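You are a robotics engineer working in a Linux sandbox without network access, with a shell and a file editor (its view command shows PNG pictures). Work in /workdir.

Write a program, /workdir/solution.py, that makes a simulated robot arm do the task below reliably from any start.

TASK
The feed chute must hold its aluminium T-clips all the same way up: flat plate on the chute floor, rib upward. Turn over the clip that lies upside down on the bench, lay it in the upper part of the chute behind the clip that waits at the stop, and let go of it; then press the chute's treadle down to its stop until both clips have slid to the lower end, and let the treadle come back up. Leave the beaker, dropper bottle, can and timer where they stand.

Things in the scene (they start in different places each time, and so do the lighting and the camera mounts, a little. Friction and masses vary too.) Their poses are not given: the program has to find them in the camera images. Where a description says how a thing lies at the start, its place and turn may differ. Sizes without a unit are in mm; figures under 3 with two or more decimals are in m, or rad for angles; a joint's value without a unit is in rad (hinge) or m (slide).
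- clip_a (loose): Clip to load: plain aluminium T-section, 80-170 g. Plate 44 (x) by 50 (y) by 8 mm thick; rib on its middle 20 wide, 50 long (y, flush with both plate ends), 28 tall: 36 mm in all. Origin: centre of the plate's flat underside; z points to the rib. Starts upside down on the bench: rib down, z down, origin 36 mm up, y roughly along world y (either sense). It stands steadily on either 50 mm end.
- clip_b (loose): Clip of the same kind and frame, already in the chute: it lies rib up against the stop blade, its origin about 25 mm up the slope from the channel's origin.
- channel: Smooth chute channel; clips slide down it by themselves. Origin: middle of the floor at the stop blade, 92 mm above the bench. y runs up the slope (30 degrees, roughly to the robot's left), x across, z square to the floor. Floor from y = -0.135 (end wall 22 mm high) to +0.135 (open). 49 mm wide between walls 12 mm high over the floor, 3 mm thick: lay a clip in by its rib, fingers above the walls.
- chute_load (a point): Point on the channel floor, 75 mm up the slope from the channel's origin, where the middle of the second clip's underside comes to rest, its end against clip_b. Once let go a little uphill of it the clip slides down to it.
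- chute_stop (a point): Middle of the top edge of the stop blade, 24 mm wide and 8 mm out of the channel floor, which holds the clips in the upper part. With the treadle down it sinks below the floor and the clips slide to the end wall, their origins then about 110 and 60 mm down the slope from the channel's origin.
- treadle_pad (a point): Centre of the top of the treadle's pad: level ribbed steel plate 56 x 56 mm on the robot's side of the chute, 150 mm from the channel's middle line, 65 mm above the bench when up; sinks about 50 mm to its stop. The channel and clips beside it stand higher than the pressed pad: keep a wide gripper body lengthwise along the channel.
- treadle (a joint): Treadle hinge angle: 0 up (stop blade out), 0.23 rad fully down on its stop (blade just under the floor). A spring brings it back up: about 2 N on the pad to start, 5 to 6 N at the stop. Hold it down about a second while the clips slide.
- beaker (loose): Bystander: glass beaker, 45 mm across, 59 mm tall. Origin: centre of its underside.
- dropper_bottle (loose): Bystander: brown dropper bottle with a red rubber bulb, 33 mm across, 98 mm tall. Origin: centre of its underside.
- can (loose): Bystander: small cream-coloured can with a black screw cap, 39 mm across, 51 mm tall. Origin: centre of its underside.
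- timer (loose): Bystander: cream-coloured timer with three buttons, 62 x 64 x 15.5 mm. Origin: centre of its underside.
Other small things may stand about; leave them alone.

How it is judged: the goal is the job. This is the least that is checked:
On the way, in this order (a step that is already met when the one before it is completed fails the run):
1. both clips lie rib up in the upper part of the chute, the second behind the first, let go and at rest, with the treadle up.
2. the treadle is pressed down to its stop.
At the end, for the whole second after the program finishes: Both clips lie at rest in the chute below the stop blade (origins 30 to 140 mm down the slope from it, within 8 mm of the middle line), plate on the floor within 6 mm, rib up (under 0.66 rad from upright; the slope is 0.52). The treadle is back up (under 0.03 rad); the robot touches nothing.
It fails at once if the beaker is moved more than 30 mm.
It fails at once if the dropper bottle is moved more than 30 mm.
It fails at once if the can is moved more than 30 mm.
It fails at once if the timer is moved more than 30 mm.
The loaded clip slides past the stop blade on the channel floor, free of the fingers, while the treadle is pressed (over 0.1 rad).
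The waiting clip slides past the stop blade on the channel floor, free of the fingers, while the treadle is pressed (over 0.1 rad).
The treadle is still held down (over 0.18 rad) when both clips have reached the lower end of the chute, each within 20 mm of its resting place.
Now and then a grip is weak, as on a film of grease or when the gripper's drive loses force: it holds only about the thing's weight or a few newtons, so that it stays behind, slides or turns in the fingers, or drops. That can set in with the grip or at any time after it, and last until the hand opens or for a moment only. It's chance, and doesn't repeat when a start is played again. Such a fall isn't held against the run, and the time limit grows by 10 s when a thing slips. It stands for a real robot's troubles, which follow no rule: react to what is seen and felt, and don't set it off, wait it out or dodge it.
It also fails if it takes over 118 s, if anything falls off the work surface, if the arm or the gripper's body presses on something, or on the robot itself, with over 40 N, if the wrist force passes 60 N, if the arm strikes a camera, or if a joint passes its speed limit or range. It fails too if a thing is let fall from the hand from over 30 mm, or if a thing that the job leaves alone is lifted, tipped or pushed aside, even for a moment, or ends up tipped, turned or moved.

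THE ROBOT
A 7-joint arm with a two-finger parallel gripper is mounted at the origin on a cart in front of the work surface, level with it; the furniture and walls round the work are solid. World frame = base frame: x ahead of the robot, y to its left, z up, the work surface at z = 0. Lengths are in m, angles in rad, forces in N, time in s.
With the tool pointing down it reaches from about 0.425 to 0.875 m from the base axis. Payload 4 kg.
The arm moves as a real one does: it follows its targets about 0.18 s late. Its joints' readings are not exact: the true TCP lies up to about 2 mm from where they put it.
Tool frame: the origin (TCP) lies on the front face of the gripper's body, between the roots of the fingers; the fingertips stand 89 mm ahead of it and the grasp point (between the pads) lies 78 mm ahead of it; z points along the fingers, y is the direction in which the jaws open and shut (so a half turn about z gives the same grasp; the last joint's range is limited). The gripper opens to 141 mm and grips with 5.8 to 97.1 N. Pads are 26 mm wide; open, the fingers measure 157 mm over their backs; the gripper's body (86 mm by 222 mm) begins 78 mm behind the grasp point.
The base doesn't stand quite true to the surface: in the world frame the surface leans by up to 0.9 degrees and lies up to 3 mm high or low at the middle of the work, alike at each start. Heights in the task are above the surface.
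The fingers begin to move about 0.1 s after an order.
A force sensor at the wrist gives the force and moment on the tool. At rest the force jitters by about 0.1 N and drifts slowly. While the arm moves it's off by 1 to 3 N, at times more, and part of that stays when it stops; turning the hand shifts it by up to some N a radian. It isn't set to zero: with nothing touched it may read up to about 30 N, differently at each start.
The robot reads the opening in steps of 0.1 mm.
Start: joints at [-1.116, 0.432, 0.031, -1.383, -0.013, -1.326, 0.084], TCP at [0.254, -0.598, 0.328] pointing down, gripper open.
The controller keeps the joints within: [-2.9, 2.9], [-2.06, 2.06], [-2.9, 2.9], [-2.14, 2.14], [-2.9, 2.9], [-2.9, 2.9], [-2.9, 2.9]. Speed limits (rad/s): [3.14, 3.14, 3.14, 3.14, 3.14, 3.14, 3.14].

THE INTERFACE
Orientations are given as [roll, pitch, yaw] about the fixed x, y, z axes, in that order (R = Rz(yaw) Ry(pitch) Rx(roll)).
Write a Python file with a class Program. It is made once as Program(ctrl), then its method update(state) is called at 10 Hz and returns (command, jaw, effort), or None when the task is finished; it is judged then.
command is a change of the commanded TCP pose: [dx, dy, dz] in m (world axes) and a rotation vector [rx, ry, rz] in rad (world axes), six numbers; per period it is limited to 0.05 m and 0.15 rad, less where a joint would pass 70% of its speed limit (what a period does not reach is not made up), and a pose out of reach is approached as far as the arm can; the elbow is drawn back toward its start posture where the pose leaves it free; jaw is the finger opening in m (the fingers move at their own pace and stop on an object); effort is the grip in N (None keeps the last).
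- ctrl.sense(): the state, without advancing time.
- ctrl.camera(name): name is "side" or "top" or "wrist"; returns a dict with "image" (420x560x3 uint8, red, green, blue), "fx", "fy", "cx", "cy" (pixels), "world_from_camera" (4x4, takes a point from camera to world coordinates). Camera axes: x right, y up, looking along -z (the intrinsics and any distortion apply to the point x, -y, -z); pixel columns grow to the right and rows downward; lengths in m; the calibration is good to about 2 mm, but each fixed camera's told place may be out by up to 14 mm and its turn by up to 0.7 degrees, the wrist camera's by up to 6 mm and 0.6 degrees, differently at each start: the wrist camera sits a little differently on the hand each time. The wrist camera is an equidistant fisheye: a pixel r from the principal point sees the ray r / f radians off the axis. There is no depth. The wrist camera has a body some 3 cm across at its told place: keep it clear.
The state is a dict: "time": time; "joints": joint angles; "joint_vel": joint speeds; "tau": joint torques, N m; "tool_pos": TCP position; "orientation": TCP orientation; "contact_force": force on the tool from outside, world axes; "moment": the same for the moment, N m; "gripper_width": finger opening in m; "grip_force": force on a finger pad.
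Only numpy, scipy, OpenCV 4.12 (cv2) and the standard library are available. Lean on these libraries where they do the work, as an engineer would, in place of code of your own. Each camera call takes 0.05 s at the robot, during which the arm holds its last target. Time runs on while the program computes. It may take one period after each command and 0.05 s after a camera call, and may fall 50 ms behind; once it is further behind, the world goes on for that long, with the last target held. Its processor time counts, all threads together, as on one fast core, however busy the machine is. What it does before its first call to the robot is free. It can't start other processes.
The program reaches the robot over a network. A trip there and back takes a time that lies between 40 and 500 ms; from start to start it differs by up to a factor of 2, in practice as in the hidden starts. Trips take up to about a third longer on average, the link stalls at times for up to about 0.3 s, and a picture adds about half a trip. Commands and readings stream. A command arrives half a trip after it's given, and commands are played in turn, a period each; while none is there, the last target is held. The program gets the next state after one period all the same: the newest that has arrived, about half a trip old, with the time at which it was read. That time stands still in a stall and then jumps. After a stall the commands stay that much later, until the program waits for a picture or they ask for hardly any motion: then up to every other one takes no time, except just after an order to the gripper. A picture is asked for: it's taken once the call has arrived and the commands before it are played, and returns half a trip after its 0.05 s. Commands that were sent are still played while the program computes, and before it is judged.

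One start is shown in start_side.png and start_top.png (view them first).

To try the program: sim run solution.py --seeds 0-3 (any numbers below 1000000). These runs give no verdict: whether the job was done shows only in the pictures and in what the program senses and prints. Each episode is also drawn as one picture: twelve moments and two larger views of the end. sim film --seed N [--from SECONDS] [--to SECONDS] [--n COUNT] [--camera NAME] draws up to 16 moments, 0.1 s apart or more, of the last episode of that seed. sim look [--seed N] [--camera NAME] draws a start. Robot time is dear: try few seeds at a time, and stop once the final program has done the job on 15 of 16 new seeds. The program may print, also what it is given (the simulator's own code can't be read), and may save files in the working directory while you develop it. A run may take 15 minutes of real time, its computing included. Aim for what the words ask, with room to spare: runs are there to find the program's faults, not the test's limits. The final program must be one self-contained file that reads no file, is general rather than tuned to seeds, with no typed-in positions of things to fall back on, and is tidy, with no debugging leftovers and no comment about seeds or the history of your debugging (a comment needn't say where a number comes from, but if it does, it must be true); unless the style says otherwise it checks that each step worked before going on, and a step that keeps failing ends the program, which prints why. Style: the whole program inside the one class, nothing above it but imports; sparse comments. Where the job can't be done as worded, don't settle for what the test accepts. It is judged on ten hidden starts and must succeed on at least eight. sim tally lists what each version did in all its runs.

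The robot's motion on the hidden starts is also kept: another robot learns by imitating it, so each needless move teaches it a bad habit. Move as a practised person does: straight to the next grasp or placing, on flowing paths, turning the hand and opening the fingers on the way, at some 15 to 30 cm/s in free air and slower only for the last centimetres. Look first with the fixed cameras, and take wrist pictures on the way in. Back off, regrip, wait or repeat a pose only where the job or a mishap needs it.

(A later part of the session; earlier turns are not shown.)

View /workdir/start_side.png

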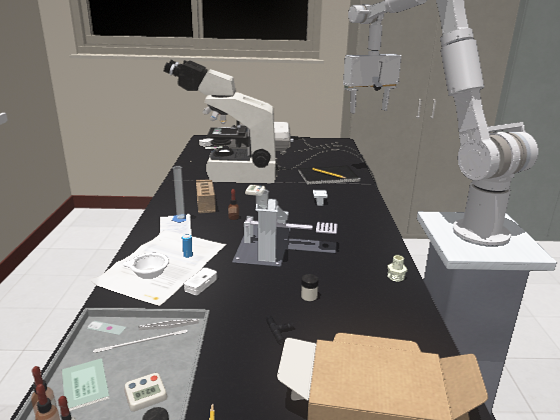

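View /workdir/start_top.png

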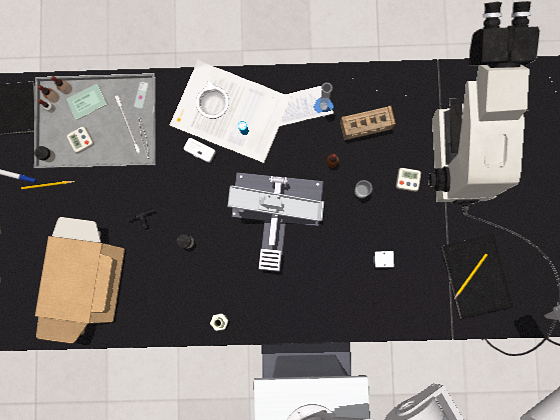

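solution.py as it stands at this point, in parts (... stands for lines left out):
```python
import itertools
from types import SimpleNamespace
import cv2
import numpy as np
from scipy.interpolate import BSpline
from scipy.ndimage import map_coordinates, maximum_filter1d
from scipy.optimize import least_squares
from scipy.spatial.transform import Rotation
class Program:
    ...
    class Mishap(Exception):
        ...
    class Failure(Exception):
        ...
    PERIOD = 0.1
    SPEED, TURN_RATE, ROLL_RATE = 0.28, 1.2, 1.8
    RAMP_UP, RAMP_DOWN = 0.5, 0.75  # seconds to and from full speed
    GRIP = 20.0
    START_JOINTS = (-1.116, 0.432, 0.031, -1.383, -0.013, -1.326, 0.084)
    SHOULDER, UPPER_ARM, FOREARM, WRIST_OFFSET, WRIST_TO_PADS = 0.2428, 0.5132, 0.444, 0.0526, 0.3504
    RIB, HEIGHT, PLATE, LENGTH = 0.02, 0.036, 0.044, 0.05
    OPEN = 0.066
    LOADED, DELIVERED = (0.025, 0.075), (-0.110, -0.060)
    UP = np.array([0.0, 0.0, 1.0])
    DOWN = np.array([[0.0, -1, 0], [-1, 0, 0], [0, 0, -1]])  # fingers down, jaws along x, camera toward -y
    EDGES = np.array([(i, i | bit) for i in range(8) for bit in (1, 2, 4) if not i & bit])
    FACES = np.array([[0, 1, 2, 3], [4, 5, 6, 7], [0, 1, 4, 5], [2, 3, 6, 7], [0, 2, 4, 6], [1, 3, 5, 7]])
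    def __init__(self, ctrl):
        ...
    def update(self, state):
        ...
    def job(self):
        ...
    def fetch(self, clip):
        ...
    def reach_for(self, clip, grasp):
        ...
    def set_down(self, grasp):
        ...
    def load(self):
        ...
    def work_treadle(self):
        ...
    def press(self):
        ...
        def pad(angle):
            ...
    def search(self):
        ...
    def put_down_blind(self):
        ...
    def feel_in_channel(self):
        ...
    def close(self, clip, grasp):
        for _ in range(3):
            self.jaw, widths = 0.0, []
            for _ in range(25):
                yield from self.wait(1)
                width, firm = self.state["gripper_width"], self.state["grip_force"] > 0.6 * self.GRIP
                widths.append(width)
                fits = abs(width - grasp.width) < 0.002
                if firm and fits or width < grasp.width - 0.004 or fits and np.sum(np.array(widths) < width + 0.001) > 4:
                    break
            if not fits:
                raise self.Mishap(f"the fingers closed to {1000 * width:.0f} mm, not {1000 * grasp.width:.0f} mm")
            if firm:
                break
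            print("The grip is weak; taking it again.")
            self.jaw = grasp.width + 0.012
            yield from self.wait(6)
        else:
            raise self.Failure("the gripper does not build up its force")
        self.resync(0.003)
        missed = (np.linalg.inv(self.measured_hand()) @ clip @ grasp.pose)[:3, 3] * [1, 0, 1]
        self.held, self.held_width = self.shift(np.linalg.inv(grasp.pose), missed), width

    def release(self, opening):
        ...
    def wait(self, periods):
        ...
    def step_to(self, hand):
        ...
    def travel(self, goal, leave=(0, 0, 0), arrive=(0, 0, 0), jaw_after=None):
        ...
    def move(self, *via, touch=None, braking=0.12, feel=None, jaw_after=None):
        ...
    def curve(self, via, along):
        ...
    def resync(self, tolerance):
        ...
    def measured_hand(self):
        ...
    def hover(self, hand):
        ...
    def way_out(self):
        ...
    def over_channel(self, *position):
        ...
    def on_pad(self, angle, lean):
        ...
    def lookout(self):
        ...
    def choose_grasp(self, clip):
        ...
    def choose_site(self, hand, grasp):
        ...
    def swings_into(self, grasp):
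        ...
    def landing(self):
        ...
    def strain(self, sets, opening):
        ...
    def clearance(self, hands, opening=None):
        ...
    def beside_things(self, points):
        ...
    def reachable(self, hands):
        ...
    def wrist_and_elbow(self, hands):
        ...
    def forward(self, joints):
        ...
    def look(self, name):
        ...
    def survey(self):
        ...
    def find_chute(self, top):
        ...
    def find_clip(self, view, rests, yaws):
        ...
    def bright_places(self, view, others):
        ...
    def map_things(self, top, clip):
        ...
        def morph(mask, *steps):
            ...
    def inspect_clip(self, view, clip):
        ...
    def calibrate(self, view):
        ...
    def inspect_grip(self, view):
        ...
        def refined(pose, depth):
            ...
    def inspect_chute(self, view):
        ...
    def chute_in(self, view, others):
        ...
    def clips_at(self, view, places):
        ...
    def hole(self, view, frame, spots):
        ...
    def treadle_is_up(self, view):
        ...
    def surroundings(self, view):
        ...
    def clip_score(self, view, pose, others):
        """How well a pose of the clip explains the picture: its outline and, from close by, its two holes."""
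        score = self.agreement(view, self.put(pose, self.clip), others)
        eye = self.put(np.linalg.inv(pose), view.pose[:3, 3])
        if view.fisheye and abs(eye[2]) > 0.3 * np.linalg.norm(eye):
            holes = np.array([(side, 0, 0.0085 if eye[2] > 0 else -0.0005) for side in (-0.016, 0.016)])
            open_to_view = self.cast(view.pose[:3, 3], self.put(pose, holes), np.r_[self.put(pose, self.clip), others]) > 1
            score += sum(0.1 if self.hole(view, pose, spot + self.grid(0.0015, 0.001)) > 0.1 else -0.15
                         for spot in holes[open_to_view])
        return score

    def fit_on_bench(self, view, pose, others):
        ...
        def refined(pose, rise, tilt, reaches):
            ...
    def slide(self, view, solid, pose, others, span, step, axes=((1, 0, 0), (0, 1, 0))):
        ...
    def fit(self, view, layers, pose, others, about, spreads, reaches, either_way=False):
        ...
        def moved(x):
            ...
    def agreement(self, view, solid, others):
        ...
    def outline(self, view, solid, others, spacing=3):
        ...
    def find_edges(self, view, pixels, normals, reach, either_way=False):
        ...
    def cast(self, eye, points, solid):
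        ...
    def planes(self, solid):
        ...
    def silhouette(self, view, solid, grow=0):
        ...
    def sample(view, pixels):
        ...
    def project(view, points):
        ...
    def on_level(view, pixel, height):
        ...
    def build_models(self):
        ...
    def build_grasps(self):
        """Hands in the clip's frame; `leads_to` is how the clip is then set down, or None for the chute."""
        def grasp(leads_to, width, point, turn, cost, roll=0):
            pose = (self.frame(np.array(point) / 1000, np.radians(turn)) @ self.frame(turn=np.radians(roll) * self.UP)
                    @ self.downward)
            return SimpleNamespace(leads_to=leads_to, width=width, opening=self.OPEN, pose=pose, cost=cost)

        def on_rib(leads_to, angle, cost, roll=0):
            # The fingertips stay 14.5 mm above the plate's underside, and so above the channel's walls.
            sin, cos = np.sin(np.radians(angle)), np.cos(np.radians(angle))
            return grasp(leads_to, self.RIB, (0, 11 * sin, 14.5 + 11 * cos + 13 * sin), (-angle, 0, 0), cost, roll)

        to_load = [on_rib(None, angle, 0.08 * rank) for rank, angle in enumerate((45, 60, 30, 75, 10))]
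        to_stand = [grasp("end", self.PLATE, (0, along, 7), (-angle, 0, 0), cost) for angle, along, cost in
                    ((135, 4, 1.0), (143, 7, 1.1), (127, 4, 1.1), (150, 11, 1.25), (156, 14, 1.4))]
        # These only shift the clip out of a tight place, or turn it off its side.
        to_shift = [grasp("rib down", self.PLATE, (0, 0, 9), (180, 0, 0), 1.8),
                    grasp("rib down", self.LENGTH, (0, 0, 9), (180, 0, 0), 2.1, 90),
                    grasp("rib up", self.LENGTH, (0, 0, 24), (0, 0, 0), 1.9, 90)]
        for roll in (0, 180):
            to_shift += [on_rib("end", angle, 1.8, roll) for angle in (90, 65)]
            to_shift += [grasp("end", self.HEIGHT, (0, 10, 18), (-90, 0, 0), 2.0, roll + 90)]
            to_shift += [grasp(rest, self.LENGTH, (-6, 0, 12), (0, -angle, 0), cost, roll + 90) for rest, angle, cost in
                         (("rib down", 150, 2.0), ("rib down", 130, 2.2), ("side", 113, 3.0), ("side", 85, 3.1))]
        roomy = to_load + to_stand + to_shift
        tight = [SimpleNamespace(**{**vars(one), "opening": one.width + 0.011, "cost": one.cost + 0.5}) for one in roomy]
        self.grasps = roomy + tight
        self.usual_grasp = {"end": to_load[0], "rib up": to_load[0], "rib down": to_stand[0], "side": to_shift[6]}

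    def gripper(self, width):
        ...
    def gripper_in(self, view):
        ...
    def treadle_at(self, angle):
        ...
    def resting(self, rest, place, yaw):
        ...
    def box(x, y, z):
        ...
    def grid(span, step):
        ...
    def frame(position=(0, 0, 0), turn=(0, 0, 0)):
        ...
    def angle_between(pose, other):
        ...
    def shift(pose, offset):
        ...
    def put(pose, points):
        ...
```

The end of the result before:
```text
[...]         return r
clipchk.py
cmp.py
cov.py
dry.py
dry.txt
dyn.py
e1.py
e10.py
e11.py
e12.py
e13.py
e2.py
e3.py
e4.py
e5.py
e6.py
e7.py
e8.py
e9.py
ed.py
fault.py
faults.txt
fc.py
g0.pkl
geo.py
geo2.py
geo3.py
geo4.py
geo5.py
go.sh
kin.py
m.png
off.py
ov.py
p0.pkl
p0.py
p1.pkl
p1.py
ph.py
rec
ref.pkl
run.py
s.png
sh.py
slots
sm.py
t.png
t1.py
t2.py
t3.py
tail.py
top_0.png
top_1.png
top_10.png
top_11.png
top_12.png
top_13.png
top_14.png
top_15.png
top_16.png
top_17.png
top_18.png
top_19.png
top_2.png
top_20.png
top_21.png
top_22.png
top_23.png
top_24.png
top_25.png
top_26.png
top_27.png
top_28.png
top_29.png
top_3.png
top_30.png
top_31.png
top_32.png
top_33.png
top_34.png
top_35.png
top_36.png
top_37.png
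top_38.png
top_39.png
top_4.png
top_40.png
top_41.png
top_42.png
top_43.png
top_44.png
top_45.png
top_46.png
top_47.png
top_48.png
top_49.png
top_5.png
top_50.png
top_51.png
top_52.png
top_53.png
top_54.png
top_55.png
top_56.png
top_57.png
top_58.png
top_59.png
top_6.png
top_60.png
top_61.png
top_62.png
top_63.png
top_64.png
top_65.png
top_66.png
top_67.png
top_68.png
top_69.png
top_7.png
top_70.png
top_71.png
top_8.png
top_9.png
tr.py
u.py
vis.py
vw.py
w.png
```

```bash
cd /workdir && cat dev/ed.py && cat > dev/e14.py <<'EOF'
import re
p='/workdir/solution.py'; s=open(p).read()
def sub(a,b):
    global s
    assert s.count(a)==1,(s.count(a),a); s=s.replace(a,b)
sub('''                fits = abs(width - grasp.width) < 0.002
                if firm and fits or width < grasp.width - 0.004 or fits and np.sum(np.array(widths) < width + 0.001) > 4:
                    break
''','''                fits = abs(width - grasp.width) < 0.002
                still = np.sum(np.array(widths) < width + 0.001) > 4
                if fits and (firm or still) or width < grasp.width - 0.004:
                    break
''')
sub('''            open_to_view = self.cast(view.pose[:3, 3], self.put(pose, holes), np.r_[self.put(pose, self.clip), others]) > 1
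''','''            solids = np.r_[self.put(pose, self.clip), others]
            open_to_view = self.cast(view.pose[:3, 3], self.put(pose, holes), solids) > 1
''')
sub('''        for roll in (0, 180):
            to_shift += [on_rib("end", angle, 1.8, roll) for angle in (90, 65)]
            to_shift += [grasp("end", self.HEIGHT, (0, 10, 18), (-90, 0, 0), 2.0, roll + 90)]
            to_shift += [grasp(rest, self.LENGTH, (-6, 0, 12), (0, -angle, 0), cost, roll + 90) for rest, angle, cost in
                         (("rib down", 150, 2.0), ("rib down", 130, 2.2), ("side", 113, 3.0), ("side", 85, 3.1))]
        roomy = to_load + to_stand + to_shift
        tight = [SimpleNamespace(**{**vars(one), "opening": one.width + 0.011, "cost": one.cost + 0.5}) for one in roomy]
        self.grasps = roomy + tight
        self.usual_grasp = {"end": to_load[0], "rib up": to_load[0], "rib down": to_stand[0], "side": to_shift[6]}
''','''        off_side = []
        for roll in (0, 180):
            to_shift += [on_rib("end", angle, 1.8, roll) for angle in (90, 65)]
            to_shift += [grasp("end", self.HEIGHT, (0, 10, 18), (-90, 0, 0), 2.0, roll + 90)]
            off_side += [grasp(rest, self.LENGTH, (-6, 0, 12), (0, -angle, 0), cost, roll + 90) for rest, angle, cost in
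                         (("rib down", 150, 2.0), ("rib down", 130, 2.2), ("side", 113, 3.0), ("side", 85, 3.1))]
        roomy = to_load + to_stand + to_shift + off_side
        self.grasps = roomy + [SimpleNamespace(**{**vars(one), "opening": one.width + 0.011, "cost": one.cost + 0.5})
                               for one in roomy]
        self.usual_grasp = {"end": to_load[0], "rib up": to_load[0], "rib down": to_stand[0], "side": off_side[0]}
''')
sub('''        # These only shift the clip out of a tight place, or turn it off its side.
''','''        # The rest only shift the clip out of a tight place, or turn it off its side.
''')
open(p,'w').write(s)
EOF
python3 dev/e14.py; awk 'length>120{print FILENAME": "FNR": "length}' solution.py; python3 -m pyflakes solution.py 2>&1 | head; python3 - <<'EOF'
import re
s=open('/workdir/solution.py').read()
for n in re.findall(r'def (\w+)',s):
    if len(re.findall(r'\b'+n+r'\b',s))<2: print('unused def',n)
for n in set(re.findall(r'self\.(\w+)',s))|set(re.findall(r'\b[A-Z_]{3,}\b',s)):
    if len(re.findall(r'\b'+n+r'\b',s))<2: print('once',n)
EOF
cat dev/tail.py; cat dev/faults.txt
```

```text
import re
def sub(a,b,fn='/workdir/solution.py'):
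    s=open(fn).read();assert s.count(a)==1,(s.count(a),a);open(fn,'w').write(s.replace(a,b))
def method(name,new,fn='/workdir/solution.py'):
    s=open(fn).read();m=re.search(r'    def '+name+r'\(.*?\n(?=\n    (def |# ---|@)|\Z)',s,re.S);assert m,name
    open(fn,'w').write(s[:m.start()]+new.strip('\n')+'\n'+s[m.end():])
unused def __init__
unused def update
once MORPH_CLOSE
once MORPH_DILATE
once RETR_LIST
once CHAIN_APPROX_SIMPLE
once TM_CCOEFF_NORMED


import pickle as _pk, time as _tm, os as _os
_Base = Program
class _Ctrl:
    def __init__(s, c, p): s.c, s.p = c, p
    def sense(s): return s.c.sense()
    def camera(s, n):
        r = s.c.camera(n); p = s.p
        keep = {k: v for k, v in p.__dict__.items() if k in ('chute','held','hand','mounts','bench_z','top_error','last_seen','jaw','held_width','pad_lean')}
        p.rec['pics'].append(dict(name=n, cam=r, state=s.c.sense(), before=_pk.loads(_pk.dumps(keep)), stack=p.stack(), tick=len(p.rec['log'])))
        return r
class Program(_Base):
    def __init__(s, ctrl):
        s.rec = dict(pics=[], log=[]); super().__init__(_Ctrl(ctrl, s))
    def stack(s):
        import sys
        f = sys._getframe(); out = []
        while f:
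            if f.f_locals.get('self') is s: out.append(f.f_code.co_name)
            f = f.f_back
        return out[::-1]
    def where(s):
        g = s.script; out = []
        while g is not None and hasattr(g, 'gi_code'):
            out.append(g.gi_code.co_name); g = g.gi_yieldfrom
        return '/'.join(out[1:])
    def update(s, st):
        t = _tm.process_time()
        try: r = super().update(st)
        except Exception:
            import traceback; print(traceback.format_exc()); r = None
        s.rec['log'].append(dict(st=st, hand=s.hand.copy(), jaw=s.jaw, where=s.where() if r else 'end', cpu=_tm.process_time() - t))
        if r is None:
            s.rec['end'] = {k: v for k, v in s.__dict__.items() if k in ('chute','mounts','bench_z','top_error','pad_lean')}
            n = len([f for f in _os.listdir('dev/rec')])
            _pk.dump(s.rec, open(f'dev/rec/{n:03d}.pkl', 'wb')); print('rec', n)
        return r
[('load/move',1),('load/move',13),('load/travel',19)]
```

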